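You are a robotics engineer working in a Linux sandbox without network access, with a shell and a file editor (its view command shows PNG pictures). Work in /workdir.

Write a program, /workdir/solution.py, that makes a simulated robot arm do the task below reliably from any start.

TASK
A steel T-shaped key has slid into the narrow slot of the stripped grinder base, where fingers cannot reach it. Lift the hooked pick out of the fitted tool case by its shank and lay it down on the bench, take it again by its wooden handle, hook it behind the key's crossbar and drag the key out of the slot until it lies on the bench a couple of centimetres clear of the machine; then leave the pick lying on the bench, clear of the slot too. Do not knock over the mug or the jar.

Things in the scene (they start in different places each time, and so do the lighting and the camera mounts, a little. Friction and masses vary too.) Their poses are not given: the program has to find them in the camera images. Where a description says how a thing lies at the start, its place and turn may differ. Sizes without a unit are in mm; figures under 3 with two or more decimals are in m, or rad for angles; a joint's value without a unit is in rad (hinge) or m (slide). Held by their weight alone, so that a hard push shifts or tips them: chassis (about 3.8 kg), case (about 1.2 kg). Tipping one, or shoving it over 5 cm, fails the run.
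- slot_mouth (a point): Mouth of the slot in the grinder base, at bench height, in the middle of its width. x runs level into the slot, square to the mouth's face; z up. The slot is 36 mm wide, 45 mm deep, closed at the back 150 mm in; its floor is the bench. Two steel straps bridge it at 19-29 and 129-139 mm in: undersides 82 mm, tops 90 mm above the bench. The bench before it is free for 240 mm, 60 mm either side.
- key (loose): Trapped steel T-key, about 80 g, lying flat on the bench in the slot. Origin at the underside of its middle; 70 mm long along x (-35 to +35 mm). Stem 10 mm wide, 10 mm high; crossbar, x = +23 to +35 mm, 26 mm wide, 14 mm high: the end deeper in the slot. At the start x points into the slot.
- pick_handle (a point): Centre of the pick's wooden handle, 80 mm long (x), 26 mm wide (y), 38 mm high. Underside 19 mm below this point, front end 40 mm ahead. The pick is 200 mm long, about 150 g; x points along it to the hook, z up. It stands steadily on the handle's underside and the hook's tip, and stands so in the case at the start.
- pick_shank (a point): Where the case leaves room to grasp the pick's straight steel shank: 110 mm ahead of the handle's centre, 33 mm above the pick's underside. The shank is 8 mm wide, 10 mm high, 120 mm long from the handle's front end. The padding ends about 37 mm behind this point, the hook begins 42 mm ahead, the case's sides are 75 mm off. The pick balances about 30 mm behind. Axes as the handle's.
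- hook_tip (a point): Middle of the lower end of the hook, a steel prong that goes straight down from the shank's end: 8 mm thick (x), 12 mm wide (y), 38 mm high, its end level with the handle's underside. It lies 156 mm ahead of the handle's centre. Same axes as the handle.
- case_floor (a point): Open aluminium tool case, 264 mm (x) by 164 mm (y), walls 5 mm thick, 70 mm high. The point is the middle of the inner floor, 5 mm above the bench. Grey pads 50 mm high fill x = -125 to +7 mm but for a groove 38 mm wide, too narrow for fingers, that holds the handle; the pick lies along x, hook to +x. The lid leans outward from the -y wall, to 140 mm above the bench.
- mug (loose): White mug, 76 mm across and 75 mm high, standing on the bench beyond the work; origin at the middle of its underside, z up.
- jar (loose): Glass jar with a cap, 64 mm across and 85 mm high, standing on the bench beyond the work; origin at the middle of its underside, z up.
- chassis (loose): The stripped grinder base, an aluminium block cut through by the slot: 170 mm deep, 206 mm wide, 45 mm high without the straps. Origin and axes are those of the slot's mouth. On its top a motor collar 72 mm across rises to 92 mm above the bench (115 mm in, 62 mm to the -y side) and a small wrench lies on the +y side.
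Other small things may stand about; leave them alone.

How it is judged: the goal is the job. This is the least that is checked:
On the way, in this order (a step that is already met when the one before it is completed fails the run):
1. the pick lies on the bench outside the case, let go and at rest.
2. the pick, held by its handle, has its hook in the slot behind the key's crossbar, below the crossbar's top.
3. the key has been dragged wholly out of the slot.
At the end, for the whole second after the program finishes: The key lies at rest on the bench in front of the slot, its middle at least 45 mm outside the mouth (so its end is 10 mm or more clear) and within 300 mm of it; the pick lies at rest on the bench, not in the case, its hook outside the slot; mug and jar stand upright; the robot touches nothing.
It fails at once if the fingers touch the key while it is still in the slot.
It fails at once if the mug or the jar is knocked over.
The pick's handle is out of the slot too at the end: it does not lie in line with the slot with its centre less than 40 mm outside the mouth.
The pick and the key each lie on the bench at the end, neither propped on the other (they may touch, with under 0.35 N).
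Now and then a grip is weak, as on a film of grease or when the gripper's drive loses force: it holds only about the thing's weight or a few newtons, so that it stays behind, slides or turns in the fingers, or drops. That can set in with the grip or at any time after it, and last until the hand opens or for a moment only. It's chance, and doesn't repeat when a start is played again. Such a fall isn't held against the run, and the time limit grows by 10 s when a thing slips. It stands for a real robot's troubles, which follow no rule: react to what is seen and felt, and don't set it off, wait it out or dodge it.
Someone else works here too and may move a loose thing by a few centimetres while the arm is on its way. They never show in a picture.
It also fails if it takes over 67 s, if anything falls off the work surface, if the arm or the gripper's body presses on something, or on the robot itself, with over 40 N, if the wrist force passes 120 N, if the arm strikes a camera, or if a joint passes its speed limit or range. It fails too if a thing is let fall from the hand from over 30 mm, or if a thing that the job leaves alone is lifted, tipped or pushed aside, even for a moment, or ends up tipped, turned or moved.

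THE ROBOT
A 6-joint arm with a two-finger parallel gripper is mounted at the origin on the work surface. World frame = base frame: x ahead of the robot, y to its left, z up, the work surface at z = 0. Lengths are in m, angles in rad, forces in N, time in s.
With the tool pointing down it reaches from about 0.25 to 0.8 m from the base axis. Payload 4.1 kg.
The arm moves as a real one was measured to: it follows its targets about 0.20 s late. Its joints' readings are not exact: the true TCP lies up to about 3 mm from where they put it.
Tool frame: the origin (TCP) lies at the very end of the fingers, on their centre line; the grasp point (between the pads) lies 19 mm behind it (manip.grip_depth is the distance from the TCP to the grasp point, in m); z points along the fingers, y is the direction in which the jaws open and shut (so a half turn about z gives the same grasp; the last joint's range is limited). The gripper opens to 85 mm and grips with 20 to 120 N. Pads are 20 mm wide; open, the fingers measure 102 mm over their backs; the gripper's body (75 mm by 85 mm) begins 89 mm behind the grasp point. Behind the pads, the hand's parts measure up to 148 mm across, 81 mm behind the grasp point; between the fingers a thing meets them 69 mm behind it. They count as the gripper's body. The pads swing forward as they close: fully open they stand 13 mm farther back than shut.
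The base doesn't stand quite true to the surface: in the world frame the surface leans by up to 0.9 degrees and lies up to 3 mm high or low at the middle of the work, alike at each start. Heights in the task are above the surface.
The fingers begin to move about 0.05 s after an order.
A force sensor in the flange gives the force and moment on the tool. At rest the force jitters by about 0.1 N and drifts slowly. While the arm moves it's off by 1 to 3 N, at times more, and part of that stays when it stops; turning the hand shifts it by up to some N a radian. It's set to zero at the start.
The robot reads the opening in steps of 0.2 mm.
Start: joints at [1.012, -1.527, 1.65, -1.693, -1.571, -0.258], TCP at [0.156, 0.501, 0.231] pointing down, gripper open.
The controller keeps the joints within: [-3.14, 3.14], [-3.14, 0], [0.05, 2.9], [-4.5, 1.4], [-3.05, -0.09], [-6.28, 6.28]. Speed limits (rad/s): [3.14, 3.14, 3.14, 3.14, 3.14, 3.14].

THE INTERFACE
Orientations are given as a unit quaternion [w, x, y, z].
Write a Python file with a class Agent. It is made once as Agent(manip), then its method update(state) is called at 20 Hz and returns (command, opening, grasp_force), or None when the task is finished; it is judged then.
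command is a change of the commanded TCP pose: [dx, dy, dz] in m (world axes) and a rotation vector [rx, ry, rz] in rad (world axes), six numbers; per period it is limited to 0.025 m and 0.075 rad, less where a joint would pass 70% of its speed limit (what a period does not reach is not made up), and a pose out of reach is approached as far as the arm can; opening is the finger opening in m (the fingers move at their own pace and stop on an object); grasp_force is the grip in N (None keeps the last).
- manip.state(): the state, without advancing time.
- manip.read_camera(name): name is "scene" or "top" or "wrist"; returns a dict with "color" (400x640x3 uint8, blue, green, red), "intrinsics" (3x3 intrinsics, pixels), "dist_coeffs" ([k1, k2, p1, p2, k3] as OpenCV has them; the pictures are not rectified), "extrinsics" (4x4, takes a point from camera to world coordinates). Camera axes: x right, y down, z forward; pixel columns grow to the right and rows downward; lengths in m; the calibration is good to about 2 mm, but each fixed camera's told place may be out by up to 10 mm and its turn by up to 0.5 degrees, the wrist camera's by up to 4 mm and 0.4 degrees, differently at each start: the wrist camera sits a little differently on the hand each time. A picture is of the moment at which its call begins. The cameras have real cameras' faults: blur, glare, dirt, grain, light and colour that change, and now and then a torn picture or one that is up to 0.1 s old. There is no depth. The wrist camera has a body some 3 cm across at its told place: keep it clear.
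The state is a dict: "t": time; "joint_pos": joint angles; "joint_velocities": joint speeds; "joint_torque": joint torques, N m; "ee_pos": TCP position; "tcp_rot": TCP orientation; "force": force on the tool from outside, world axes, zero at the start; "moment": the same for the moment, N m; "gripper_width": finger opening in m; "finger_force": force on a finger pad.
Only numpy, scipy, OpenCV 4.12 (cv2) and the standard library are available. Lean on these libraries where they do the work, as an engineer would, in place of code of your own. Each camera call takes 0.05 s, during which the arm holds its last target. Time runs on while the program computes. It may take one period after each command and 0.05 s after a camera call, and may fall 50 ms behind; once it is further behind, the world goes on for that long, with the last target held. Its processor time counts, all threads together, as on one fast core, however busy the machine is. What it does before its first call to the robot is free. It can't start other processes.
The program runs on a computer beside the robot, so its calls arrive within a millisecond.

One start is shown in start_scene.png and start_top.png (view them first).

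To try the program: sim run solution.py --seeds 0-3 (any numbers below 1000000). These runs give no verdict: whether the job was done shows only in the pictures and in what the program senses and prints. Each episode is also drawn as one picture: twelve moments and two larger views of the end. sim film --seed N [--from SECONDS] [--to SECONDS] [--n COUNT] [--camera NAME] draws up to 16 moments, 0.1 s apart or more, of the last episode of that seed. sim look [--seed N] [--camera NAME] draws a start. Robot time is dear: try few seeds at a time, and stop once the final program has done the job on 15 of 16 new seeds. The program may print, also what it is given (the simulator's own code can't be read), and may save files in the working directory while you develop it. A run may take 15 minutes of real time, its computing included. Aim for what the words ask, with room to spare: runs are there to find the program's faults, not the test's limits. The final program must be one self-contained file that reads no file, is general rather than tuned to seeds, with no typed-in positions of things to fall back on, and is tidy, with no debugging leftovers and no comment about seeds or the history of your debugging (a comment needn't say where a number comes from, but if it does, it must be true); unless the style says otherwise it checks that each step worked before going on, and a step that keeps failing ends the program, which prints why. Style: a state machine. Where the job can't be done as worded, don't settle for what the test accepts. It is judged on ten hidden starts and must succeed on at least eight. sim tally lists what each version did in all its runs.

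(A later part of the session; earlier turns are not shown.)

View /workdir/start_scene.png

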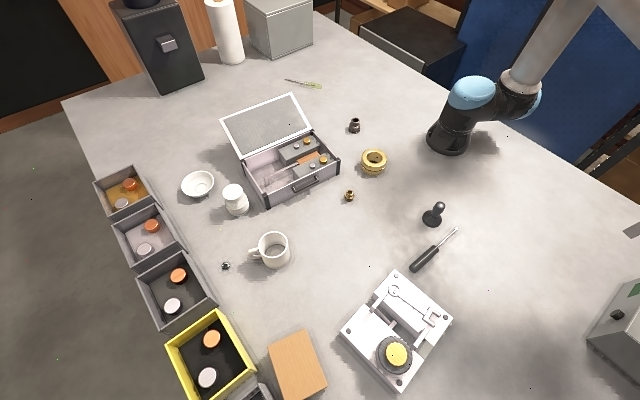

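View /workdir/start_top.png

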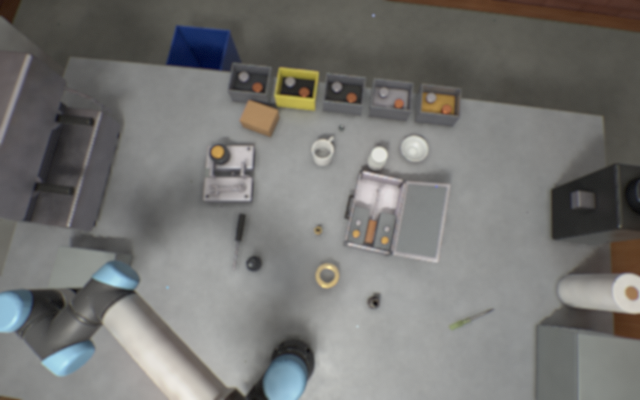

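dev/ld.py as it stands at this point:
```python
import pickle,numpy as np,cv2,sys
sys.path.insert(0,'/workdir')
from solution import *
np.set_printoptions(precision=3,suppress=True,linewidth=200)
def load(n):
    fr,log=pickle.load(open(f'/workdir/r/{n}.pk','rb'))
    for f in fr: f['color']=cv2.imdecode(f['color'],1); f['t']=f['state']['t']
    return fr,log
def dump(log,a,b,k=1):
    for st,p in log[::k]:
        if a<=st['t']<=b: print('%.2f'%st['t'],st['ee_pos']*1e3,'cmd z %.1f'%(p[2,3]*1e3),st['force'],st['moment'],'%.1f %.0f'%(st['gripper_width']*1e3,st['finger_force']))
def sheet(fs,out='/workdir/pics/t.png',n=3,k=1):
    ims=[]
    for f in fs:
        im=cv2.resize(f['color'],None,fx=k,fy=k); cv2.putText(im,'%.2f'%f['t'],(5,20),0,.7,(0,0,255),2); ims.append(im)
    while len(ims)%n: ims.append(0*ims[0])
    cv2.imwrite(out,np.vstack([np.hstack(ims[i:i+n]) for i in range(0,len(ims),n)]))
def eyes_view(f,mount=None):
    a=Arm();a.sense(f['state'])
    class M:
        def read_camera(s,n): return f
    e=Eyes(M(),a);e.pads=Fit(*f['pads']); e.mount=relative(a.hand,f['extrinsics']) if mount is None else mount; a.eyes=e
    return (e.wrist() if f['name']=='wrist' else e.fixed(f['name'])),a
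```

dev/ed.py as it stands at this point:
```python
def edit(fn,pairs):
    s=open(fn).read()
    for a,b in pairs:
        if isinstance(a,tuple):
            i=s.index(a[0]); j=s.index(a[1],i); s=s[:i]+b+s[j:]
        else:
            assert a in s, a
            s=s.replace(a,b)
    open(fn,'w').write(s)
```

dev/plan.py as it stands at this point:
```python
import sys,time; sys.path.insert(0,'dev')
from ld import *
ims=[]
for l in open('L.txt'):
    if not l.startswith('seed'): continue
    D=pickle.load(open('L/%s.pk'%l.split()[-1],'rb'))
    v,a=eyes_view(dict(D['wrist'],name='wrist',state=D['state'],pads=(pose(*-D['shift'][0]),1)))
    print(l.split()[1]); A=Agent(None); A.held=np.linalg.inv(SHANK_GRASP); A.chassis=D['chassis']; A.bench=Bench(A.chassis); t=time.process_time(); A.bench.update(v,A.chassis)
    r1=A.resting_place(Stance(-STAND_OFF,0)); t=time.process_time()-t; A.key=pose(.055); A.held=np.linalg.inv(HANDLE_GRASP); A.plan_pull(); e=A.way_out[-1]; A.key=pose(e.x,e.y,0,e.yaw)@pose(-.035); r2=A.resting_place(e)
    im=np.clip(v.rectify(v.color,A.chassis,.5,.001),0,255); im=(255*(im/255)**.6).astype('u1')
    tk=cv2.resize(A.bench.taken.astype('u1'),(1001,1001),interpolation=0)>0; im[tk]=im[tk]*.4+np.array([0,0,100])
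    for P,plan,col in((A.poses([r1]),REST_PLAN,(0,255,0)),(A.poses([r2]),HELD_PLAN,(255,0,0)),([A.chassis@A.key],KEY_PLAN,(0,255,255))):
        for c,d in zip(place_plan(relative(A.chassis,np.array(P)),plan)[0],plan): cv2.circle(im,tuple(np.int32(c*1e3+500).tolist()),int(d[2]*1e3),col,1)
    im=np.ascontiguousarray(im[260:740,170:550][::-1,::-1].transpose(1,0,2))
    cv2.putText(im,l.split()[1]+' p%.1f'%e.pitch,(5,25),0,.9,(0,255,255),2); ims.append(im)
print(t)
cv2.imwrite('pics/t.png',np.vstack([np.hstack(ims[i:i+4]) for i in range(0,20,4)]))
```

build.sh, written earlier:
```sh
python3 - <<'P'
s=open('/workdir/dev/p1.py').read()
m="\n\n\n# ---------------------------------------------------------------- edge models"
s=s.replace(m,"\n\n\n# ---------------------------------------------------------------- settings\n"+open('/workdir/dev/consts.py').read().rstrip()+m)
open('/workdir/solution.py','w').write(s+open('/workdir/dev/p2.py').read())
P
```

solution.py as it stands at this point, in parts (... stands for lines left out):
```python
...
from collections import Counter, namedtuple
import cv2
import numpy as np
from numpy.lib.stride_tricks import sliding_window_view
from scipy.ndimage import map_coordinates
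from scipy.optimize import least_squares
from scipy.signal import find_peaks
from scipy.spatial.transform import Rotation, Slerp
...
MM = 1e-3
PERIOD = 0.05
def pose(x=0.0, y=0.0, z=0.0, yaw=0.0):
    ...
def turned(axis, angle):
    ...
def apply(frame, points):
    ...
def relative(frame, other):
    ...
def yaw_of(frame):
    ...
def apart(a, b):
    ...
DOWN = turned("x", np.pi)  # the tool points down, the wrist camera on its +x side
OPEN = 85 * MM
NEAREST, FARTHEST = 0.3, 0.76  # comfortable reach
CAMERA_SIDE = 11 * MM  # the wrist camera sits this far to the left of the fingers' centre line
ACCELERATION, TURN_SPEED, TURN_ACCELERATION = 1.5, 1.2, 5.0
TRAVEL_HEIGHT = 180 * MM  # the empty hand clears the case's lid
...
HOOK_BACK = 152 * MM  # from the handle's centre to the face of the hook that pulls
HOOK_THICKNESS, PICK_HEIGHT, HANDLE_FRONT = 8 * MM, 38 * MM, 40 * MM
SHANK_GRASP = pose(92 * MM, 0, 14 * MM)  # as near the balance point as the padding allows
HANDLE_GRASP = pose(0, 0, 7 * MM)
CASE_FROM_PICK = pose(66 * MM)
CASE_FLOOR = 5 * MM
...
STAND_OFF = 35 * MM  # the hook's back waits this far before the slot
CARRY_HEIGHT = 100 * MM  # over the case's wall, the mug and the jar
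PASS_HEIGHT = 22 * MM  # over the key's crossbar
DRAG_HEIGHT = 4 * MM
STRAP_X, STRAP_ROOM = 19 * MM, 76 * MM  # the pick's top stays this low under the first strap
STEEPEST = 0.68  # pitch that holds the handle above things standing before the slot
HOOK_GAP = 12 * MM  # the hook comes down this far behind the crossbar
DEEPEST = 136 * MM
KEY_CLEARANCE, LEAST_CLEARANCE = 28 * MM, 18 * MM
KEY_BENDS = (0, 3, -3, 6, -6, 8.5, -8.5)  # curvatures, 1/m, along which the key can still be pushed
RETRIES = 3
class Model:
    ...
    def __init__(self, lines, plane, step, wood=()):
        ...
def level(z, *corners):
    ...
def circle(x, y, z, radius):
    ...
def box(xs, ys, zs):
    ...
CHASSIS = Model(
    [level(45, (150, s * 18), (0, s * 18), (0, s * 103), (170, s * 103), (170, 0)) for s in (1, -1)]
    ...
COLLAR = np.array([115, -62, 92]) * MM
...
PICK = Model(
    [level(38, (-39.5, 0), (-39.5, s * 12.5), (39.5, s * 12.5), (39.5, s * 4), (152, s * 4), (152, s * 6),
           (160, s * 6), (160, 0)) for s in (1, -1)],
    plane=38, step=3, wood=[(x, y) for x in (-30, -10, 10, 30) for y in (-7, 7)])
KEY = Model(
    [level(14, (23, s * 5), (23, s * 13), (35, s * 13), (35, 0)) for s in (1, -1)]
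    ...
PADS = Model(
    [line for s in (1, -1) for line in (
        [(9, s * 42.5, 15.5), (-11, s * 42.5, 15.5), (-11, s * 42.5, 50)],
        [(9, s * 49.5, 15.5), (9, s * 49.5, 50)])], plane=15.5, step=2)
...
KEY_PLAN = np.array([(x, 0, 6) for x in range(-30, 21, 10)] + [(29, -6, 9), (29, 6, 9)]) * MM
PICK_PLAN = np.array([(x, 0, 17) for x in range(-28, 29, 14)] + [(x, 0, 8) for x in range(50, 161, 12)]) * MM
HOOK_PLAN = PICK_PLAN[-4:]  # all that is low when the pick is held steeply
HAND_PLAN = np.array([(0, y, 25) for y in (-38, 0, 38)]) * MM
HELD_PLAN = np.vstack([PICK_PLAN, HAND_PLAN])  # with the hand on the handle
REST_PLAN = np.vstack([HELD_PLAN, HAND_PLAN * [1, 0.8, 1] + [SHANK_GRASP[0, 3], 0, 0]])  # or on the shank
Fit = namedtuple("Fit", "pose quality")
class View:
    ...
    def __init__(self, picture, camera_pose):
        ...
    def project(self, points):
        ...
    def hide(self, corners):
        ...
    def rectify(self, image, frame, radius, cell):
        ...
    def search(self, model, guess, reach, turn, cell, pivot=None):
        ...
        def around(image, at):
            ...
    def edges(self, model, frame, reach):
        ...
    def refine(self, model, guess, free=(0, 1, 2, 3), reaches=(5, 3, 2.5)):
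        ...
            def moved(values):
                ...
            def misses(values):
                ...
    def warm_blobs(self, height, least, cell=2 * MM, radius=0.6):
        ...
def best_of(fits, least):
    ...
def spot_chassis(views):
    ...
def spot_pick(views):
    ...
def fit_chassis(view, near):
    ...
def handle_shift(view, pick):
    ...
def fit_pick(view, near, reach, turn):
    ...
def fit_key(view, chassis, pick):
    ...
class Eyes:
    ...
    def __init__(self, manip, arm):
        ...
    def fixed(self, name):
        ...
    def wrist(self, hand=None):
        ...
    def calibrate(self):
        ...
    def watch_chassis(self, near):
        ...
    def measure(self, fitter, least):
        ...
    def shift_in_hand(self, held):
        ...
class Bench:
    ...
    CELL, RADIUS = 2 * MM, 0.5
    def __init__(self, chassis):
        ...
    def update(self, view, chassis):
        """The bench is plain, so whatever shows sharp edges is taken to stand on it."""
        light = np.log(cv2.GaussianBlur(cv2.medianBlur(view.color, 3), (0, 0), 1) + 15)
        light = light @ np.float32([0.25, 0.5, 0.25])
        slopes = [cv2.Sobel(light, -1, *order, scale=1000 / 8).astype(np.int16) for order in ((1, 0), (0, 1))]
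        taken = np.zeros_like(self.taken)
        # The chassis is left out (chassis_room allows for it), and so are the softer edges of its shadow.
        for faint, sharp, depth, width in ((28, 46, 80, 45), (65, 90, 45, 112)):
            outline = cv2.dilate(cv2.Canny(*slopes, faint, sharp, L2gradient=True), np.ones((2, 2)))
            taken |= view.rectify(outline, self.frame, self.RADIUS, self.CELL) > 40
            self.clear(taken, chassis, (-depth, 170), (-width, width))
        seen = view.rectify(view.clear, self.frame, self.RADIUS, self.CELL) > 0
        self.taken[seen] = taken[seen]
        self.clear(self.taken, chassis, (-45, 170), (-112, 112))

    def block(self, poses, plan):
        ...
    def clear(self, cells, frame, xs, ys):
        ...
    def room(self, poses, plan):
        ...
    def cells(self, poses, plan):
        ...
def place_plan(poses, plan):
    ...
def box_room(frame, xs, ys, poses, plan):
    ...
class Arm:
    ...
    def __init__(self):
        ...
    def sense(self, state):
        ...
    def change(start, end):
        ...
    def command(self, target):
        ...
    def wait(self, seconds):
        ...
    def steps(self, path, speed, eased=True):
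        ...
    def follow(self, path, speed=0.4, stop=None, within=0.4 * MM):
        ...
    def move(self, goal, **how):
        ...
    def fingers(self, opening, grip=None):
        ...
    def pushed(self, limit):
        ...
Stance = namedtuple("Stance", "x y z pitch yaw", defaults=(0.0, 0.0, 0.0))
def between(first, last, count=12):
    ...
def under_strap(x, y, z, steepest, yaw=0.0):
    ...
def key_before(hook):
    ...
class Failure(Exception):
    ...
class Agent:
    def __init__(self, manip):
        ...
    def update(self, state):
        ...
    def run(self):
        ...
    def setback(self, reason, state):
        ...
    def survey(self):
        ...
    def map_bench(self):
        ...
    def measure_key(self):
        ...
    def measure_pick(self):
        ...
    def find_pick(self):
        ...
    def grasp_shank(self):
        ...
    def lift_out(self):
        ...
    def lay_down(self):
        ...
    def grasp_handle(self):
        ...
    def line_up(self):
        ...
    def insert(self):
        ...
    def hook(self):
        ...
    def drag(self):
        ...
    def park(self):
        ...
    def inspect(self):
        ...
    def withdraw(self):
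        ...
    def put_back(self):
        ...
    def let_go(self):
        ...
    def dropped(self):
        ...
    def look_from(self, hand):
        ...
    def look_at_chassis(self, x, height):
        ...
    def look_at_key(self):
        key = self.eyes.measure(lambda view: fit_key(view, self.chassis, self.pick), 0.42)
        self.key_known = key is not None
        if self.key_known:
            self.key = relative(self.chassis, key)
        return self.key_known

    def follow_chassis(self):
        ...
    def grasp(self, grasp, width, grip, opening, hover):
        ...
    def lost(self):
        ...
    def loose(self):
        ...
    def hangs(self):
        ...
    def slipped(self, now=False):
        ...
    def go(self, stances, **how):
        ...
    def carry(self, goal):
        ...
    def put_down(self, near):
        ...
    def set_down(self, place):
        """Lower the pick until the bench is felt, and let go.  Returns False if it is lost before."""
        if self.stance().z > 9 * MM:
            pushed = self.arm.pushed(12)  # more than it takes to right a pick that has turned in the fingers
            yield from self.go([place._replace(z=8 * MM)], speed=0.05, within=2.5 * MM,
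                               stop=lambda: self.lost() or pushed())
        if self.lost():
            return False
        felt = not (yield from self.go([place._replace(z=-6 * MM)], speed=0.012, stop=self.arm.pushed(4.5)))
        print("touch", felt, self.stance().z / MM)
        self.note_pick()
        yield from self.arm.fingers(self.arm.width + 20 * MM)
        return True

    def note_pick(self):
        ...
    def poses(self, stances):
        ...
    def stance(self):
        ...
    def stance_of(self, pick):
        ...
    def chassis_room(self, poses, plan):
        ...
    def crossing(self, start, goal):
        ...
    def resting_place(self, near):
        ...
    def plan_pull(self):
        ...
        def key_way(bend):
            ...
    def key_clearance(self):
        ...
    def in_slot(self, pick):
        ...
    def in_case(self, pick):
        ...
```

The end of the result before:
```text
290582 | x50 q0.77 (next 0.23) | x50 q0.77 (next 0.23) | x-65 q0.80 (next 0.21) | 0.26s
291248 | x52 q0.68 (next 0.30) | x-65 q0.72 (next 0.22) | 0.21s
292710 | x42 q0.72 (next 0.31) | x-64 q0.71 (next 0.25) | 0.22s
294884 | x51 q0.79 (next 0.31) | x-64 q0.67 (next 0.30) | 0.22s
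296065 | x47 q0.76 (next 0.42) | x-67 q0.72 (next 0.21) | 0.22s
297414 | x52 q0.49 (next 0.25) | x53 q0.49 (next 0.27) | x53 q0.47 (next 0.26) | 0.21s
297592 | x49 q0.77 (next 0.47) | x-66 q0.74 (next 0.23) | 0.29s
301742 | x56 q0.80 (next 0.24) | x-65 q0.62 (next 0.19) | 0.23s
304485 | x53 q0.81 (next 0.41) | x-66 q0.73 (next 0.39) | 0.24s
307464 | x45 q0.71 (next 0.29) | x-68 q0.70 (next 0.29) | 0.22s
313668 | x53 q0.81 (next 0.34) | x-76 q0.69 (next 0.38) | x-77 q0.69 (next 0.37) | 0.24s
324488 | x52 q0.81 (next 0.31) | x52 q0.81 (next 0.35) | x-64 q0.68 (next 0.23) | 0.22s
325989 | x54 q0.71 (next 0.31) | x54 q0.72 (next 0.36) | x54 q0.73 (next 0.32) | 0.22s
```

```bash
cd /workdir; sed -i 's/fit_key(view, self.chassis, self.pick), 0.42)/fit_key(view, self.chassis, self.pick), 0.36)/' dev/p2.py; sh dev/build.sh; sed -n '/^_A2=Agent/,$p' dev/fault.py > dev/fault_tail.py; cat solution.py dev/rec_tail.py dev/fault_tail.py > dev/fault.py; sim run dev/fault.py --seeds 6 | cut -c1-170
```

```text
seed 6: ran (68.78 s, 0.58 s of it while the program computed)
  peaks (forces smoothed over 0.04 s; joint_speed as a share of its limit): {'wrist_N': 16.32, 'joint_speed': 0.39}
  printed:
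      0.0 s  survey
      0.1 s  map_bench
            m [0.91, 0.91] [571.1 213.5 0.7 | 82.9]
      2.6 s  measure_pick
            m [0.76, 0.76] [466.7 -179.5 5.7 | 9.4]
      4.7 s  grasp_shank
            m [0.57, 0.57] [467.8 -178.8 5.7 | 9.4]
      7.5 s  lift_out
      7.9 s  setback: the pick slipped when lifted by its shank
      7.9 s  let_go
    touch False -6.000000000000001
      9.6 s  measure_pick
            m [0.7, 0.69] [466.6 -179.3 5.7 | 9.7]
     11.1 s  grasp_shank
            m [0.59, 0.58] [467.7 -178.7 5.7 | 9.7]
     13.8 s  lift_out
    hangs 0.7916666666666666
     14.6 s  lay_down
    watch 0.1 0.000
    rest [-0.045  0.     0.     0.     0.131] 0.03578759953379631
    carry 0.1 0.0 [-0.045  0.     0.022  0.     0.131]
    touch True 1.4744201113815256
     19.2 s  measure_key
            m [0.83, 0.81] [571.2 214.4 0.4 | 82.8]
            m [0.87, 0.88] [578.3 273.6 0.4 | 81.7]
     21.1 s  measure_pick
            m [0.81, 0.82] [566.6 15.2 0.4 | 90.4]
     22.6 s  grasp_handle
            m [0.61, 0.61] [566.4 15.0 0.4 | 90.3]
     25.6 s  line_up
    watch 0.1 0.000
    pull [0.098 0.079 0.099 0.058 0.09  0.038 0.07 ] 0 0.0 0.1068646807481225 -0.0003546868352051176
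    carry 0.022 0.0 [-0.035 -0.     0.022  0.     0.   ]
    watch 0.1 0.000
     26.9 s  insert
     28.8 s  hook
    floor 1.1634576177305174
     30.6 s  drag
     31.7 s  setback: the pick slipped or the key jammed while dragging
     31.7 s  let_go
    touch True 1.0192056637807716
     32.9 s  measure_pick
            m [0.74, 0.75] [561.6 133.2 0.4 | 82.9]
     34.5 s  grasp_handle
            m [0.57, 0.57] [561.4 132.9 0.4 | 82.7]
     37.5 s  line_up
    watch 0.0 0.000
    pull [0.098 0.079 0.097 0.058 0.09  0.038 0.071] 0 0.0 0.08220001929142713 -0.0005146546182408138
     38.0 s  setback: the pick slipped when lifted by its handle
     38.0 s  let_go
    touch False -6.0
     39.2 s  measure_pick
            m [0.75, 0.76] [561.5 133.3 0.4 | 82.9]
     40.9 s  grasp_handle
            m [0.57, 0.58] [561.2 133.0 0.4 | 82.6]
     43.9 s  line_up
    watch 0.0 0.000
    pull [0.098 0.079 0.099 0.058 0.09  0.038 0.071] 0 0.0 0.08220674966318818 -0.00042333755271792967
     44.5 s  insert
     45.0 s  hook
    floor 0.5137514941070369
     46.9 s  drag
     48.5 s  setback: the pick slipped or the key jammed while dragging
     48.5 s  let_go
     48.5 s  dropped
     48.8 s  setback: the pick fell out of the fingers
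     48.8 s  measure_pick
            m [0.0, 0.0, 0.0, 0.0] None
     51.1 s  setback: the wrist camera does not find the pick
     51.1 s  find_pick
     52.4 s  measure_pick
            m [0.81, 0.8] [554.5 62.1 0.4 | 82.7]
     54.2 s  grasp_handle
            m [0.62, 0.61] [554.2 61.8 0.4 | 82.5]
     57.2 s  line_up
    watch 0.0 0.000
    pull [0.096 0.088 0.095 0.081 0.095 0.074 0.095] 0 0.0 0.010772391450297219 -0.002876549646957229
     57.9 s  insert
     58.5 s  hook
    floor 0.5271570543908701
     60.3 s  drag
     61.3 s  park
    rest [-0.045  0.072  0.     0.     0.393] 0.034144191443920134
    carry 0.022 0.0 [-0.045  0.072  0.022  0.     0.393]
    touch True 0.4220319973788052
     64.9 s  inspect
    rec 292025 shift [0.3 -1.3 2.4 | 0.0] 0.9814814814814815 key [-64.2 -2.9 0.0 | 0.0]
            m [0.85, 0.82] [571.1 213.7 0.5 | 82.8]
            m [0.8, 0.8] [535.3 31.5 0.4 | 105.9]
            m [0.85, 0.84] [563.0 149.6 0.5 | 83.0]
    Done: the key lies 30 mm clear of the machine.
    rec 292025 shift [0.3 -1.3 2.4 | 0.0] 0.9814814814814815 key [-64.6 0.1 -0.0 | 0.2]
seed 6 drawn, picture: /workdir/pics/film_55_6.png
1 run
```

```bash
cd /workdir; python3 - <<'E'
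import re
s=open('dev/p2.py').read()
s=re.sub(r'^ *print\("(shift|hangs|carry|touch|rest|pull|floor|watch)[" ].*\n','',s,flags=re.M)
s=s.replace("        felt = not (yield from self.go([place._replace(z=-6 * MM)], speed=0.012, stop=self.arm.pushed(4.5)))","        yield from self.go([place._replace(z=-6 * MM)], speed=0.012, stop=self.arm.pushed(4.5))")
open('dev/p2.py','w').write(s)
E
sh dev/build.sh; grep -n print solution.py; awk 'length>120{print FILENAME": "FNR}' solution.py; sed -n '1,135p' solution.py
```

```bash
cd /workdir; sed -n '/^# -* the job/,$p' solution.py
```

```text
616:                print(f"{self.arm.time:5.1f} s  {state.__name__}")
619:            print(f"Giving up: {failure}.")
623:        print(f"{self.arm.time:5.1f} s  setback: {reason}")
794:        print(f"Done: the key lies {self.key_clearance() / MM:.0f} mm clear of the machine.")
"""Fetch the hooked pick from its case and drag the trapped key out of the slot with it.

The fixed cameras find the grinder base and the pick roughly, by their yellow collar and wooden
handle.  The wrist camera, calibrated on the finger pads, then measures each thing by fitting its
known edges.  Agent is a state machine; each state is a generator that yields one command per
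period, checks its result and returns the next state.  Lengths are in m, angles in rad.
"""
from collections import Counter, namedtuple

import cv2
import numpy as np
from numpy.lib.stride_tricks import sliding_window_view
from scipy.ndimage import map_coordinates
from scipy.optimize import least_squares
from scipy.signal import find_peaks
from scipy.spatial.transform import Rotation, Slerp

cv2.setNumThreads(1)

MM = 1e-3
PERIOD = 0.05


# ---------------------------------------------------------------- geometry

def pose(x=0.0, y=0.0, z=0.0, yaw=0.0):
    c, s = np.cos(yaw), np.sin(yaw)
    return np.array([[c, -s, 0, x], [s, c, 0, y], [0, 0, 1, z], [0, 0, 0, 1]], float)


def turned(axis, angle):
    result = np.eye(4)
    result[:3, :3] = Rotation.from_euler(axis, angle).as_matrix()
    return result


def apply(frame, points):
    return np.asarray(points) @ frame[:3, :3].T + frame[:3, 3]


def relative(frame, other):
    """`other` as seen from `frame`."""
    return np.linalg.solve(frame, other)


def yaw_of(frame):
    return np.arctan2(frame[1, 0], frame[0, 0])


def apart(a, b):
    """Level distance and turn between two poses."""
    return np.linalg.norm(a[:2, 3] - b[:2, 3]), abs(yaw_of(relative(a, b)))


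DOWN = turned("x", np.pi)  # the tool points down, the wrist camera on its +x side


# ---------------------------------------------------------------- settings

# The robot
OPEN = 85 * MM
NEAREST, FARTHEST = 0.3, 0.76  # comfortable reach
CAMERA_SIDE = 11 * MM  # the wrist camera sits this far to the left of the fingers' centre line
ACCELERATION, TURN_SPEED, TURN_ACCELERATION = 1.5, 1.2, 5.0
TRAVEL_HEIGHT = 180 * MM  # the empty hand clears the case's lid

# The pick
HOOK_BACK = 152 * MM  # from the handle's centre to the face of the hook that pulls
HOOK_THICKNESS, PICK_HEIGHT, HANDLE_FRONT = 8 * MM, 38 * MM, 40 * MM
SHANK_GRASP = pose(92 * MM, 0, 14 * MM)  # as near the balance point as the padding allows
HANDLE_GRASP = pose(0, 0, 7 * MM)
CASE_FROM_PICK = pose(66 * MM)
CASE_FLOOR = 5 * MM

# The work, measured from the slot's mouth
STAND_OFF = 35 * MM  # the hook's back waits this far before the slot
CARRY_HEIGHT = 100 * MM  # over the case's wall, the mug and the jar
PASS_HEIGHT = 22 * MM  # over the key's crossbar
DRAG_HEIGHT = 4 * MM
STRAP_X, STRAP_ROOM = 19 * MM, 76 * MM  # the pick's top stays this low under the first strap
STEEPEST = 0.68  # pitch that holds the handle above things standing before the slot
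HOOK_GAP = 12 * MM  # the hook comes down this far behind the crossbar
DEEPEST = 136 * MM
KEY_CLEARANCE, LEAST_CLEARANCE = 28 * MM, 18 * MM
KEY_BENDS = (0, 3, -3, 6, -6, 8.5, -8.5)  # curvatures, 1/m, along which the key can still be pushed

RETRIES = 3


# ---------------------------------------------------------------- edge models

class Model:
    """Points with tangents along a thing's edges, from polylines given in mm."""

    def __init__(self, lines, plane, step, wood=()):
        points, tangents = [], []
        for line in lines:
            line = np.array(line, float)
            for a, b in zip(line[:-1], line[1:]):
                length = np.linalg.norm(b - a)
                # Edges across the thing are few but fix its lengthwise place: sample them closer.
                count = max(1, round(length / (step if length > 30 else step / 2)))
                points += [a + (b - a) * (i + 0.5) / count for i in range(count)]
                tangents += [(b - a) / length] * count
        self.points = np.array(points) * MM
        self.tangents = np.array(tangents)
        self.wood = np.array([complex(*point) for point in wood]) * MM  # points that have to look brown
        self.plane = plane * MM  # height of the face that most of the edges bound


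def level(z, *corners):
    return [(x, y, z) for x, y in corners]


def circle(x, y, z, radius):
    return [(x + radius * np.cos(a), y + radius * np.sin(a), z) for a in np.linspace(0, 2 * np.pi, 13)]


def box(xs, ys, zs):
    return np.array([(x, y, z) for x in xs for y in ys for z in zs]) * MM


CHASSIS = Model(
    [level(45, (150, s * 18), (0, s * 18), (0, s * 103), (170, s * 103), (170, 0)) for s in (1, -1)]
    + [circle(x, y, 47, 6) for x in (14, 156) for y in (-89, 89)], plane=45, step=5)
COLLAR = np.array([115, -62, 92]) * MM

# The pick's origin is on its underside, below the handle's centre.
PICK = Model(
    [level(38, (-39.5, 0), (-39.5, s * 12.5), (39.5, s * 12.5), (39.5, s * 4), (152, s * 4), (152, s * 6),
           (160, s * 6), (160, 0)) for s in (1, -1)],
    plane=38, step=3, wood=[(x, y) for x in (-30, -10, 10, 30) for y in (-7, 7)])

KEY = Model(
    [level(14, (23, s * 5), (23, s * 13), (35, s * 13), (35, 0)) for s in (1, -1)]
```

```text
# ---------------------------------------------------------------- the job

# How the pick is held before the slot: the place of the hook's back from the mouth, the height of
# the hook's lowest edge, the pitch (handle up) and the yaw.
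Stance = namedtuple("Stance", "x y z pitch yaw", defaults=(0.0, 0.0, 0.0))


def between(first, last, count=12):
    return [Stance(*values) for values in np.linspace(first, last, count)]


def under_strap(x, y, z, steepest, yaw=0.0):
    """The steepest stance, up to `steepest`, in which the shank passes under the strap."""
    pitch = np.linspace(0, steepest, 80)
    top = z + HOOK_THICKNESS * np.sin(pitch) + PICK_HEIGHT / np.cos(pitch) + (x - STRAP_X) * np.tan(pitch)
    return Stance(x, y, z, pitch[top <= STRAP_ROOM].max(initial=0), yaw)


def key_before(hook):
    """Pose of the key whose crossbar the hook touches."""
    return pose(hook.x, hook.y, 0, hook.yaw) @ pose(-35 * MM)


class Failure(Exception):
    """A step cannot be done."""


class Agent:
    def __init__(self, manip):
        self.arm = Arm()
        self.eyes = Eyes(manip, self.arm)
        self.chassis = self.pick = self.case = None  # poses in the world
        self.key = None  # pose from the mouth
        self.key_known = False  # it has been seen there, and not disturbed since
        self.hooked = False  # the hook is behind the crossbar
        self.watched = None  # the chassis as the scene camera had it when it was last measured
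        self.bench = None
        self.held = None  # the pick's pose in the hand
        self.looked = 0.0
        self.way_in = self.way_out = None  # stances
        self.setbacks = Counter()
        self.machine = self.run()

    def update(self, state):
        self.arm.sense(state)
        return next(self.machine, None)

    def run(self):
        state = self.survey
        try:
            while state is not None:
                print(f"{self.arm.time:5.1f} s  {state.__name__}")
                state = yield from state()
        except Failure as failure:
            print(f"Giving up: {failure}.")

    def setback(self, reason, state):
        """Note a failed step and name the state to go on with; the same failure too often ends the job."""
        print(f"{self.arm.time:5.1f} s  setback: {reason}")
        self.setbacks[reason] += 1
        if self.setbacks[reason] > RETRIES:
            raise Failure(f"{reason}, {RETRIES + 1} times")
        return state

    # ---- states: looking

    def survey(self):
        yield from self.arm.wait(0.1)
        self.eyes.calibrate()
        views = [self.eyes.fixed("scene"), self.eyes.fixed("top")]
        self.chassis, self.pick = spot_chassis(views), spot_pick(views)
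        for bearing in (0.7, 0.0, -0.7):  # if they miss something, the wrist camera sweeps the bench
            if self.chassis is None or self.pick is None:
                yield from self.look_from(pose(yaw=bearing) @ pose(FARTHEST - 0.2, 0, 0.35))
                views.append(self.eyes.wrist())
                self.chassis, self.pick = spot_chassis(views), spot_pick(views)
        if self.chassis is None or self.pick is None:
            raise Failure(f"no camera finds the {'chassis' if self.chassis is None else 'pick'}")
        return self.map_bench

    def map_bench(self):
        if not (yield from self.look_at_chassis(-90 * MM, 340 * MM)):
            return self.setback("the wrist camera does not find the chassis", self.survey)
        self.bench = Bench(self.chassis)
        self.bench.update(self.eyes.wrist(), self.chassis)
        return self.measure_pick

    def measure_key(self):
        if not (yield from self.look_at_chassis(0, 260 * MM)):
            return self.setback("the wrist camera does not find the chassis", self.measure_key)
        if not self.look_at_key():
            return self.setback("the key is not seen", self.measure_key)
        return self.measure_pick

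    def measure_pick(self):
        self.pick[2, 3] = self.chassis[2, 3] + (CASE_FLOOR if self.case is None or self.in_case(self.pick) else 0)
        yield from self.look_from(self.pick @ pose(60 * MM, -CAMERA_SIDE, 200 * MM))
        pick = self.eyes.measure(lambda view: fit_pick(view, self.pick, 55 * MM, 0.4), 0.45)
        if pick is None:
            return self.setback("the wrist camera does not find the pick", self.find_pick)
        self.pick = pick
        if self.case is None:
            self.case = pick @ CASE_FROM_PICK
        if self.in_case(pick):
            return self.grasp_shank
        hook = self.stance_of(pick)
        self.hooked = self.hooked and abs(hook.y) < 25 * MM and abs(hook.yaw) < 0.8
        if self.hooked:  # the shank hides the key, which has come as far as the hook has
            self.key = key_before(hook._replace(x=min(hook.x, -self.key_clearance())))
            return self.grasp_handle
        if not self.key_known:
            return self.measure_key
        if self.key_clearance() > LEAST_CLEARANCE and not self.in_slot(pick):
            return self.inspect
        view = self.eyes.wrist()  # the mug or the jar may have been moved since the bench was mapped
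        view.hide(apply(pick, box((-80, 200), (-50, 50), (0, 38))))
        view.hide(apply(self.chassis @ self.key, box((-55, 55), (-30, 30), (0, 14))))
        self.bench.update(view, self.chassis)
        return self.grasp_handle

    def find_pick(self):
        yield from self.look_from(self.pick @ pose(0, -CAMERA_SIDE, 320 * MM))
        pick = spot_pick([self.eyes.wrist(), self.eyes.fixed("scene"), self.eyes.fixed("top")])
        if pick is None:
            return self.setback("no camera finds the pick", self.find_pick)
        self.pick = pick
        return self.measure_pick

    # ---- states: out of the case

    def grasp_shank(self):
        fault = yield from self.grasp(SHANK_GRASP, width=8 * MM, grip=40.0, opening=44 * MM, hover=70 * MM)
        return self.setback(fault, self.measure_pick) if fault else self.lift_out

    def lift_out(self):
        up = self.stance()._replace(z=CARRY_HEIGHT)
        if not (yield from self.go([up], speed=0.2, stop=self.loose, within=8 * MM)) or self.hangs():
            return self.setback("the pick slipped when lifted by its shank", self.let_go)
        return self.lay_down

    def lay_down(self):
        self.follow_chassis()
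        if not (yield from self.put_down(Stance(-STAND_OFF, 0))):
            return self.dropped
        return self.measure_key

    # ---- states: out of the slot

    def grasp_handle(self):
        fault = yield from self.grasp(HANDLE_GRASP, width=26 * MM, grip=60.0, opening=52 * MM, hover=95 * MM)
        if fault:
            return self.setback(fault, self.measure_pick)
        shifts = [shift for shift in (self.eyes.shift_in_hand(self.held) for _ in range(3)) if shift is not None]
        if not shifts or abs(np.median(shifts)) > 8 * MM:
            yield from self.arm.fingers(52 * MM)
            return self.setback("the handle is not where it should be in the fingers", self.measure_pick)
        self.held = pose(np.median(shifts)) @ self.held
        return self.line_up

    def line_up(self):
        """Lift the pick and bring its hook before the mouth, high enough to pass over the key."""
        if self.follow_chassis():
            yield from self.arm.fingers(52 * MM)
            return self.setback("the chassis has been moved", self.measure_key)
        self.plan_pull()
        yield from self.go([self.stance()._replace(z=PASS_HEIGHT)], speed=0.12, stop=self.loose, within=3 * MM)
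        if self.slipped(now=True):
            return self.setback("the pick slipped when lifted by its handle", self.let_go)
        if self.in_slot(self.pick):
            return self.insert
        if not (yield from self.carry(self.way_in[0])) or self.slipped(now=True):
            return self.setback("the pick slipped or was stopped on the way to the slot", self.put_back)
        if self.follow_chassis():
            return self.setback("the chassis has been moved", self.put_back)
        return self.insert

    def insert(self):
        pushed, reached = self.arm.pushed(8), self.stance().x
        path = [stance for stance in self.way_in[:-1] if stance.x > reached] + self.way_in[-1:]
        if not (yield from self.go(path, speed=0.13, stop=lambda: pushed() or self.slipped(), within=1 * MM)):
            return self.setback("the pick slipped or was stopped on its way in", self.withdraw)
        return self.hook

    def hook(self):
        """Lower the hook behind the crossbar until it feels the bench, and lift it just clear again."""
        start, floor = self.way_out[0], 0.0
        for path, speed, force in ((between(self.way_in[-1], start, 4), 0.04, 4.5),
                                   ([start._replace(z=-7 * MM)], 0.01, 3.0)):
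            pushed = self.arm.pushed(force)
            if not (yield from self.go(path, speed=speed, stop=lambda: pushed() or self.loose(), within=2 * MM)):
                floor = 0.0 if self.loose() else self.stance().z  # in a weak grip the hook sinks by itself
                break
        if floor > 7 * MM:
            return self.setback("the hook came down on the key", self.withdraw)
        self.hooked, self.key_known = True, False
        self.way_out = [stance._replace(z=stance.z + floor) for stance in self.way_out]
        yield from self.go(self.way_out[:1], speed=0.04, within=1.5 * MM)
        return self.drag

    def drag(self):
        pushed = self.arm.pushed(15)
        flat = self.way_out[-1].pitch == 0  # then the pick can be put down anywhere for a fresh grip
        stop = lambda: pushed() or (self.slipped() if flat else self.lost())
        if (yield from self.go(self.way_out, speed=0.09, stop=stop, within=1 * MM)):
            return self.park
        if not flat:
            return self.setback("the pick was lost or the key jammed while dragging", self.withdraw)
        return self.setback("the pick slipped or the key jammed while dragging", self.let_go)

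    def park(self):
        """Take the hook off the crossbar and lay the pick down beside the key."""
        end = self.way_out[-1]
        self.key, self.hooked = key_before(end), False
        yield from self.go([end._replace(x=end.x + 5 * MM)], speed=0.05, within=1.5 * MM)
        if not (yield from self.put_down(end)):
            return self.dropped
        return self.inspect

    def inspect(self):
        if not (yield from self.look_at_chassis(-90 * MM, 300 * MM)):
            return self.setback("the wrist camera does not find the chassis", self.inspect)
        pick = self.eyes.measure(lambda view: fit_pick(view, self.pick, 30 * MM, 0.2), 0.3)
        if pick is None:
            return self.setback("the pick is not seen where it was put", self.find_pick)
        self.pick = pick
        if not self.look_at_key() or self.key_clearance() < 0:
            return self.setback("the key is not seen before the slot", self.measure_key)
        if self.key_clearance() <= LEAST_CLEARANCE or self.in_slot(pick):
            return self.setback("the key or the pick is not clear of the machine", self.measure_pick)
        print(f"Done: the key lies {self.key_clearance() / MM:.0f} mm clear of the machine.")
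        return None

    # ---- states: recovery

    def withdraw(self):
        """Back out of the slot the way the hook goes in."""
        if self.lost():
            return self.dropped
        # A sagging hook may bring the key along, so its way out is kept free of the pick.
        self.key, self.key_known, self.hooked = key_before(self.way_out[-1]), False, False
        reached = self.stance().x
        path = [stance for stance in self.way_in[:0:-1] if stance.x < reached + 5 * MM] + self.way_in[:1]
        yield from self.go(path, speed=0.1, stop=self.lost, within=2 * MM)
        return self.put_back

    def put_back(self):
        """Lay the pick on a free place, to look again and take a fresh grip."""
        if not (yield from self.put_down(self.stance())):
            return self.dropped
        return self.measure_pick if self.key_known else self.measure_key

    def let_go(self):
        """Set the pick down right where it is, to look again and take a fresh grip."""
        if not (yield from self.set_down(self.stance())):
            return self.dropped
        return self.measure_pick

    def dropped(self):
        self.note_pick()
        yield from self.arm.fingers(44 * MM)
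        return self.setback("the pick fell out of the fingers", self.measure_pick)

    # ---- steps shared by the states

    def look_from(self, hand):
        climb = TRAVEL_HEIGHT - self.arm.target[2, 3]
        if climb > 0:
            yield from self.arm.move(pose(z=climb) @ self.arm.target, speed=0.35, within=60 * MM)
        self.arm.opening = OPEN
        yield from self.arm.move(hand)

    def look_at_chassis(self, x, height):
        """Measure the chassis from above its slot, looking again if it is not where it was thought to be."""
        for _ in range(2):
            yield from self.look_from(self.chassis @ pose(x, -CAMERA_SIDE, height))
            self.eyes.calibrate()
            chassis = self.eyes.measure(lambda view: fit_chassis(view, self.chassis), 0.55)
            if chassis is None:
                x += 50 * MM
                continue
            distance, self.chassis = apart(self.chassis, chassis)[0], chassis
            if distance < 20 * MM:
                self.watched = self.eyes.watch_chassis(chassis)
                return True
        return False

    def look_at_key(self):
        key = self.eyes.measure(lambda view: fit_key(view, self.chassis, self.pick), 0.36)
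        self.key_known = key is not None
        if self.key_known:
            self.key = relative(self.chassis, key)
        return self.key_known

    def follow_chassis(self):
        """If the scene camera shows that the chassis has been moved, move its pose along and say so."""
        for _ in range(2):  # a second picture has to confirm it
            now = self.eyes.watch_chassis(self.chassis)
            if now is None or self.watched is None:
                return False
            distance, turn = apart(self.watched, now)
            if distance < 5 * MM and turn < 0.03:
                return False
        self.chassis, self.watched, self.key_known = self.chassis @ relative(self.watched, now), now, False
        return True

    def grasp(self, grasp, width, grip, opening, hover):
        """Close the fingers on the pick at `grasp`.  Returns what went wrong, if anything."""
        self.arm.opening = opening
        yield from self.arm.move(self.pick @ grasp @ pose(z=hover), within=0.7 * MM)
        pick = self.eyes.measure(lambda view: fit_pick(view, self.pick, (22 * MM, 16 * MM), 0.08), 0.3)
        if pick is None or apart(pick, self.pick)[0] > 11 * MM:
            return "the pick has been moved"
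        self.pick = pick
        path = [pick @ grasp @ pose(z=hover - 8 * MM), pick @ grasp]
        if not (yield from self.arm.follow(path, speed=0.1, stop=self.arm.pushed(8), within=1.5 * MM)):
            return "the fingers met something on their way down"
        yield from self.arm.fingers(0.0, grip)
        if not -5 * MM < self.arm.width - width < 2 * MM:  # the fingers give a little
            yield from self.arm.fingers(opening)
            return "the fingers did not close on the pick"
        self.held = np.linalg.inv(grasp)
        return None

    def lost(self):
        return self.arm.width < 2 * MM

    def loose(self):
        return self.lost() or self.arm.squeeze < 0.6 * self.arm.grip

    def hangs(self):
        """Whether the pick, held by its shank, no longer shows where it would if it were level."""
        for _ in range(2):
            view = self.eyes.wrist(np.eye(4))
            fit = view.refine(PICK, view.search(PICK, self.held, (4 * MM, 2 * MM), 0, 0.7 * MM).pose, (1,), (3,))
            if fit.quality > 0.5:
                return False
        return True

    def slipped(self, now=False):
        """Whether the grip on the handle has given way; looks a few times a second, or `now`."""
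        if self.loose():
            return True
        if not now and self.arm.time < self.looked + 0.2:
            return False
        self.looked = self.arm.time
        for _ in range(3):
            shift = self.eyes.shift_in_hand(self.held)
            if shift is not None and shift < 1.2 * MM:  # sagging and staying behind both show as a forward shift
                return False
        return True

    def go(self, stances, **how):
        return (yield from self.arm.follow(self.poses(stances) @ np.linalg.inv(self.held), **how))

    def carry(self, goal):
        """Bring the pick to `goal`, no higher than the things on the way demand.  False if stopped short."""
        start = self.stance()
        height, pitch = self.crossing(start, goal)
        up, over = start._replace(z=height, pitch=pitch), goal._replace(z=height, pitch=pitch)
        for first, last, speed in ((start, up, 0.25), (up, over, 0.4 if height == CARRY_HEIGHT else 0.2),
                                   (over, goal, 0.15)):
            if np.allclose(first, last, atol=1 * MM):
                continue
            pushed = self.arm.pushed(12 if last is goal else 25)
            if not (yield from self.go(between(first, last), speed=speed, within=6 * MM,
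                                       stop=lambda: self.lost() or pushed())):
                return False
        return True

    def put_down(self, near):
        """Lay the pick on a free place of the bench.  Returns False if it is lost on the way."""
        while not self.lost():
            place = self.resting_place(near)
            arrived = yield from self.carry(place._replace(z=PASS_HEIGHT))
            # A pick that has sunk in the fingers meets the bench a little early.
            if arrived or (self.stance().z < 32 * MM and np.allclose(self.stance()[:2], place[:2], atol=3 * MM)):
                return (yield from self.set_down(place))
            if not self.lost():
                self.setback("something stands where the pick was to be laid", None)
                self.bench.block(self.poses([place]), PICK_PLAN)
        return False

    def set_down(self, place):
        """Lower the pick until the bench is felt, and let go.  Returns False if it is lost before."""
        if self.stance().z > 9 * MM:
            pushed = self.arm.pushed(12)  # more than it takes to right a pick that has turned in the fingers
            yield from self.go([place._replace(z=8 * MM)], speed=0.05, within=2.5 * MM,
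                               stop=lambda: self.lost() or pushed())
        if self.lost():
            return False
        yield from self.go([place._replace(z=-6 * MM)], speed=0.012, stop=self.arm.pushed(4.5))
        self.note_pick()
        yield from self.arm.fingers(self.arm.width + 20 * MM)
        return True

    def note_pick(self):
        """Take the pick to stand on the bench below where it was held."""
        self.pick = self.poses([self.stance()._replace(z=0, pitch=0)])[0]

    # ---- planning

    def poses(self, stances):
        """The pick's poses in the world."""
        x, y, z, pitch, yaw = np.transpose(stances)
        frames = np.tile(np.eye(4), (len(x), 1, 1))
        frames[:, :3, :3] = Rotation.from_euler("ZY", np.c_[yaw, pitch]).as_matrix()
        frames[:, :3, 3] = np.c_[x, y, z + HOOK_THICKNESS * np.sin(pitch)]
        return self.chassis @ frames @ pose(-HOOK_BACK)

    def stance(self):
        """The stance in which the hand has the pick now."""
        return self.stance_of(self.arm.target @ self.held)

    def stance_of(self, pick):
        hook = relative(self.chassis, pick @ pose(HOOK_BACK))
        pitch = round(-np.arcsin(hook[2, 0]), 2)
        return Stance(hook[0, 3], hook[1, 3], hook[2, 3] - HOOK_THICKNESS * np.sin(pitch), pitch, yaw_of(hook))

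    def chassis_room(self, poses, plan):
        return box_room(self.chassis, (0, 170), (-103, 103), poses, plan)

    def crossing(self, start, goal):
        """Height and pitch for carrying the pick: low if there is room, since it may slip."""
        sweep = self.poses(between(start._replace(pitch=0), goal._replace(pitch=0), 40))
        room = lambda plan: min(self.bench.room(sweep, plan).min(), self.chassis_room(sweep, plan).min())
        if self.in_case(sweep[0]) or room(HOOK_PLAN) < 5 * MM:
            return CARRY_HEIGHT, 0.0
        return PASS_HEIGHT, 0.0 if start.pitch == goal.pitch == 0 and room(HELD_PLAN) > 0 else STEEPEST

    def resting_place(self, near):
        """A place close to `near` with room for the pick, and for the hand to take it again."""
        grid = np.meshgrid(np.arange(-300, 1, 12) * MM - 33 * MM, np.arange(-240, 241, 12) * MM, 0.0, 0.0,
                           np.radians(np.arange(-105, 106, 7.5)))
        stances = np.stack(grid, axis=-1).reshape(-1, 5)
        poses = self.poses(stances)
        ends = place_plan(poses, np.array([(0, 0), (HOOK_BACK, 0)]))
        radii = np.linalg.norm(ends, axis=2)
        plan = REST_PLAN if self.held[0, 3] < -HANDLE_FRONT else HELD_PLAN  # held by the shank, or the handle
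        room = np.minimum(self.bench.room(poses, plan), self.chassis_room(poses, plan) + 5 * MM)
        room[(radii.min(axis=1) < NEAREST) | (radii.max(axis=1) > FARTHEST)] = -1
        if self.key is not None and self.key[0, 3] < 30 * MM:
            room = np.minimum(room, box_room(self.chassis @ self.key, (-35, 35), (-13, 13), poses, PICK_PLAN) + 8 * MM)
            room = np.minimum(room, box_room(self.chassis @ self.key, (-35, 35), (-13, 13), poses, HAND_PLAN))
        wanted = place_plan(self.poses([near._replace(pitch=0)]), np.array([(0, 0), (HOOK_BACK, 0)]))
        detour = np.linalg.norm(ends - wanted, axis=2).mean(axis=1)
        best = (np.minimum(room, 18 * MM) + 0.25 * np.minimum(room, 40 * MM) - 0.11 * detour).argmax()
        if room[best] < -10 * MM:
            raise Failure("there is no free place on the bench for the pick")
        return Stance(*stances[best])

    def plan_pull(self):
        """Plan the hook's way in over the key and its way out, around and over whatever stands there."""
        depth = min(HOOK_GAP - self.key_clearance(), DEEPEST)
        leeway = 2 * MM if depth > HOOK_BACK - 45 * MM else 8 * MM  # less if the handle enters the slot too
        line = np.clip(apply(self.key, [35 * MM, 0, 0])[1], -leeway, leeway)

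        def key_way(bend):
            """Poses of the key as it runs straight, then bends once its stem is out."""
            balance, way = pose(min(depth - 26 * MM, 25 * MM), line), []
            while not way or apply(way[-1], KEY.points)[:, 0].max() > -KEY_CLEARANCE:
                way.append(balance @ pose(-9 * MM))
                balance = balance @ pose(-2 * MM, yaw=2 * MM * bend)
            return np.array(way)

        rooms = [self.bench.room(self.chassis @ key_way(bend), KEY_PLAN).min() for bend in KEY_BENDS]
        bend = KEY_BENDS[np.minimum(rooms, 8 * MM).argmax()]
        side = np.sign(bend) * 3 * MM  # pushing off centre helps the key turn
        hooks = [key @ pose(35 * MM, side) for key in key_way(bend)]
        out = [(x, line + side, 0.0) for x in np.arange(depth, hooks[0][0, 3] + MM, -5 * MM)]
        out += [(hook[0, 3], hook[1, 3], yaw_of(hook)) for hook in hooks]
        for steepest in (0.0, STEEPEST):
            self.way_in = [under_strap(x, line + side, PASS_HEIGHT, steepest)
                           for x in np.linspace(min(-STAND_OFF, depth), depth, 30)]
            self.way_out = [under_strap(x, y, DRAG_HEIGHT, steepest, yaw) for x, y, yaw in out]
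            if self.bench.room(self.poses(self.way_in + self.way_out), HELD_PLAN).min() > 0:
                break

    def key_clearance(self):
        """How far the whole key lies before the mouth; negative while it is in the slot."""
        return -apply(self.key, KEY.points)[:, 0].max()

    def in_slot(self, pick):
        x, y, _ = apply(relative(self.chassis, pick), [HOOK_BACK + HOOK_THICKNESS, 0, 0])
        return x > -5 * MM and abs(y) < 18 * MM

    def in_case(self, pick):
        x, y, _ = apply(relative(self.case, pick), [80 * MM, 0, 0])
        return abs(x) < 132 * MM and abs(y) < 82 * MM
```

```bash
cd /workdir; python3 - <<'E'
import sys,glob,time; sys.path.insert(0,'dev')
from ld import *
V=[]
for l in open('L.txt'):
    if l.startswith('seed'):
        D=pickle.load(open('L/%s.pk'%l.split()[-1],'rb'))
        V.append((l.split()[1],eyes_view(dict(D['wrist'],name='wrist',state=D['state'],pads=(pose(*-D['shift'][0]),1)))[0],D['chassis']))
for fn in sorted(glob.glob('r/*.pk')):
    fr,log=load(fn[2:-3]); w=[f for f in fr if f['name']=='wrist']; mount=eyes_view(w[0])[1].eyes.mount
    f=[f for f in w if f['t']<3.3][-1]; V.append((fn[2:-3],eyes_view(f,mount)[0],f['chassis']))
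    for f in w:
        if .003<f['state']['gripper_width']<.008:
            v=eyes_view(f,mount)[1].eyes.wrist(np.eye(4)); o=[]
            for dy in(0,.03,-.03):
                s=v.search(PICK,f['held']@pose(0,dy),(4*MM,2*MM),0,.7*MM); o.append('%.2f/%.2f'%(s.quality,v.refine(PICK,s.pose,(1,),(3,)).quality))
            print(fn,o)
for n,v,ch in V:
    L=np.log(cv2.GaussianBlur(cv2.medianBlur(v.color,3),(0,0),1)+15)@np.float32([.25,.5,.25])
    m=v.rectify(np.hypot(*[cv2.Sobel(L,-1,*o,scale=1000/8) for o in((1,0),(0,1))]),ch,.2,.001)
    print(n,[int(m[175:226,200-b:200-a].max()) for a,b in((15,30),(30,45),(45,60),(60,80),(80,100))],end=' | ')
E
```

```text
r/291248.pk ['0.21/0.68', '-0.03/0.08', '0.02/0.37']
r/292025.pk ['0.24/0.79', '-0.03/0.26', '0.02/0.43']
r/292710.pk ['0.22/0.92', '0.05/0.27', '0.07/0.31']
r/297592.pk ['0.23/0.77', '0.03/0.59', '0.06/0.42']
r/313668.pk ['0.24/0.75', '-0.05/0.37', '0.02/0.38']
r/324488.pk ['0.21/0.90', '0.05/0.60', '0.07/0.48']
0: [112, 20, 8, 9, 24] | 1: [76, 18, 19, 12, 17] | 2: [86, 41, 47, 21, 14] | 3: [89, 119, 39, 20, 12] | 4: [32, 15, 16, 15, 15] | 5: [148, 43, 14, 16, 17] | 6: [22, 28, 28, 28, 27] | 7: [17, 12, 9, 11, 11] | 8: [18, 13, 11, 12, 11] | 9: [52, 57, 36, 13, 14] | 10: [39, 34, 42, 40, 24] | 11: [13, 18, 232, 379, 413] | 12: [18, 18, 22, 25, 13] | 13: [119, 36, 14, 11, 9] | 14: [18, 11, 11, 13, 14] | 15: [15, 11, 14, 12, 12] | 16: [16, 17, 19, 21, 14] | 17: [107, 38, 18, 16, 12] | 18: [34, 22, 25, 20, 22] | 19: [22, 20, 22, 20, 23] | 290582 [121, 12, 12, 15, 15] | 291248 [140, 101, 22, 10, 14] | 292025 [19, 24, 20, 20, 21] | 292710 [21, 16, 17, 17, 16] | 294884 [68, 37, 38, 36, 20] | 296065 [112, 17, 16, 14, 13] | 297414 [108, 67, 47, 23, 16] | 297592 [23, 15, 13, 14, 17] | 301742 [89, 19, 9, 11, 24] | 304485 [17, 12, 9, 12, 13] | 307464 [16, 15, 263, 376, 403] | 313668 [31, 19, 15, 16, 21] | 324488 [148, 10, 12, 12, 10] | 325989 [107, 118, 34, 24, 13] |
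```

```bash
cd /workdir; python3 - <<'E'
import sys; sys.path.insert(0,'dev')
from ed import edit
edit('dev/p1.py',[
(("The fixed cameras find the grinder",'"""\nfrom'),'''The fixed cameras find the grinder base and the pick roughly, by their yellow collar and wooden
handle.  The wrist camera, calibrated on the finger pads, then measures each thing by fitting its
known edges.  It also maps the bench, because things may stand before the slot: the pick is laid
where there is room, its handle is held high over them, and the key is steered past them.

Agent is a state machine.  Each state is a generator that yields one command per period, checks
its result and returns the next state:

    survey > map_bench > measure_pick > grasp_shank > lift_out > lay_down > measure_key >
    measure_pick > grasp_handle > line_up > insert > hook > drag > park > inspect

After a slip, let_go, withdraw, put_back and dropped lead back to a fresh look and a fresh grip.
Lengths are in m and angles in rad, except that outlines and boxes are written in mm.
'''),
(("def turned(","def apply("),''),
('turned("x", np.pi)','np.diag([1.0, -1.0, -1.0, 1.0])'),
])
edit('dev/p2.py',[
("(65, 90, 45, 112)","(100, 150, 45, 112)"),
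(("        for _ in range(2):\n            view = self.eyes.wrist(np.eye(4))","    def slipped"),'''        return all(self.eyes.wrist(np.eye(4)).search(PICK, self.held, (4 * MM, 2 * MM), 0, 0.7 * MM).quality < 0.11
                   for _ in range(3))

'''),
("""        bend = KEY_BENDS[np.minimum(rooms, 8 * MM).argmax()]
""","""        if max(rooms) < -4 * MM:
            raise Failure("the key cannot be dragged out without pushing aside what stands before the slot")
        bend = KEY_BENDS[np.minimum(rooms, 8 * MM).argmax()]  # the straightest way with room enough
"""),
("        self.looked = 0.0\n","        self.looked = 0.0  # when the grip was last checked in a picture\n"),
("def setback(self, reason, state):","def setback(self, reason, state=None):"),
('was to be laid", None)','was to be laid")'),
("""            room = np.minimum(room, box_room(self.chassis @ self.key, (-35, 35), (-13, 13), poses, PICK_PLAN) + 8 * MM)
            room = np.minimum(room, box_room(self.chassis @ self.key, (-35, 35), (-13, 13), poses, HAND_PLAN))
""","""            for part, allowance in ((PICK_PLAN, 8 * MM), (HAND_PLAN, 0)):
                beside_key = box_room(self.chassis @ self.key, (-35, 35), (-13, 13), poses, part)
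                room = np.minimum(room, beside_key + allowance)
"""),
("""        view.hide(apply(self.chassis @ self.key, box((-55, 55), (-30, 30), (0, 14))))
""","""        view.hide(apply(self.chassis @ self.key, box((-55, 55), (-30, 30), (0, 14))))  # nor is the key in the way
"""),
])
edit('dev/p2.py',[("  # nor is the key in the way","")])
E
sh dev/build.sh; python3 dev/plan.py | paste - - - - | cut -f1 | wc -l; python3 - <<'E'
import sys; sys.path.insert(0,'dev')
from ld import *
for l in open('L.txt'):
    if l.startswith('seed') and l.split()[1] in('10:','11:','0:'):
        D=pickle.load(open('L/%s.pk'%l.split()[-1],'rb'))
        v=eyes_view(dict(D['wrist'],name='wrist',state=D['state'],pads=(pose(*-D['shift'][0]),1)))[0]
        A=Agent(None); A.chassis=D['chassis']; A.bench=Bench(A.chassis); A.bench.update(v,A.chassis); A.key=pose(.05); A.plan_pull(); print(l.split()[1],np.round(A.way_out[-1],3))
E
md5sum solution.py; sim run solution.py --seeds 100-103 | grep -v -E '^ +[0-9.]+ s  [a-z_]+$' | cut -c1-200
```

```text
6
0: [-0.029  0.     0.004  0.68   0.   ]
10: [-0.029  0.     0.004  0.68   0.   ]
11: [-0.04  -0.012  0.004  0.68   0.765]
263be67fba791ddef2d9571165fcff3f  solution.py
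seed 100: ran (34.23 s, 0.58 s of it while the program computed)
  peaks (forces smoothed over 0.04 s; joint_speed as a share of its limit): {'wrist_N': 16.62, 'joint_speed': 0.29}
  printed:
    Done: the key lies 27 mm clear of the machine.
seed 101: ran (37.23 s, 0.63 s of it while the program computed)
  peaks (forces smoothed over 0.04 s; joint_speed as a share of its limit): {'wrist_N': 20.33, 'joint_speed': 0.47}
  printed:
    Done: the key lies 31 mm clear of the machine.
seed 102: ran (36.48 s, 0.38 s of it while the program computed)
  peaks (forces smoothed over 0.04 s; joint_speed as a share of its limit): {'wrist_N': 19.92, 'joint_speed': 0.42}; upsets: ['mug was moved 26 mm at 9.7 s']
  printed:
    Done: the key lies 31 mm clear of the machine.
seed 103: ran (39.13 s, 0.43 s of it while the program computed)
  peaks (forces smoothed over 0.04 s; joint_speed as a share of its limit): {'wrist_N': 14.26, 'joint_speed': 0.5}; upsets: ['mug was moved 18 mm at 6.2 s']
  printed:
    Done: the key lies 30 mm clear of the machine.
seed 100 drawn, picture: /workdir/pics/film_59_100.png
seed 101 drawn, picture: /workdir/pics/film_59_101.png
seed 102 drawn, picture: /workdir/pics/film_59_102.png
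seed 103 drawn, picture: /workdir/pics/film_59_103.png
4 run
```

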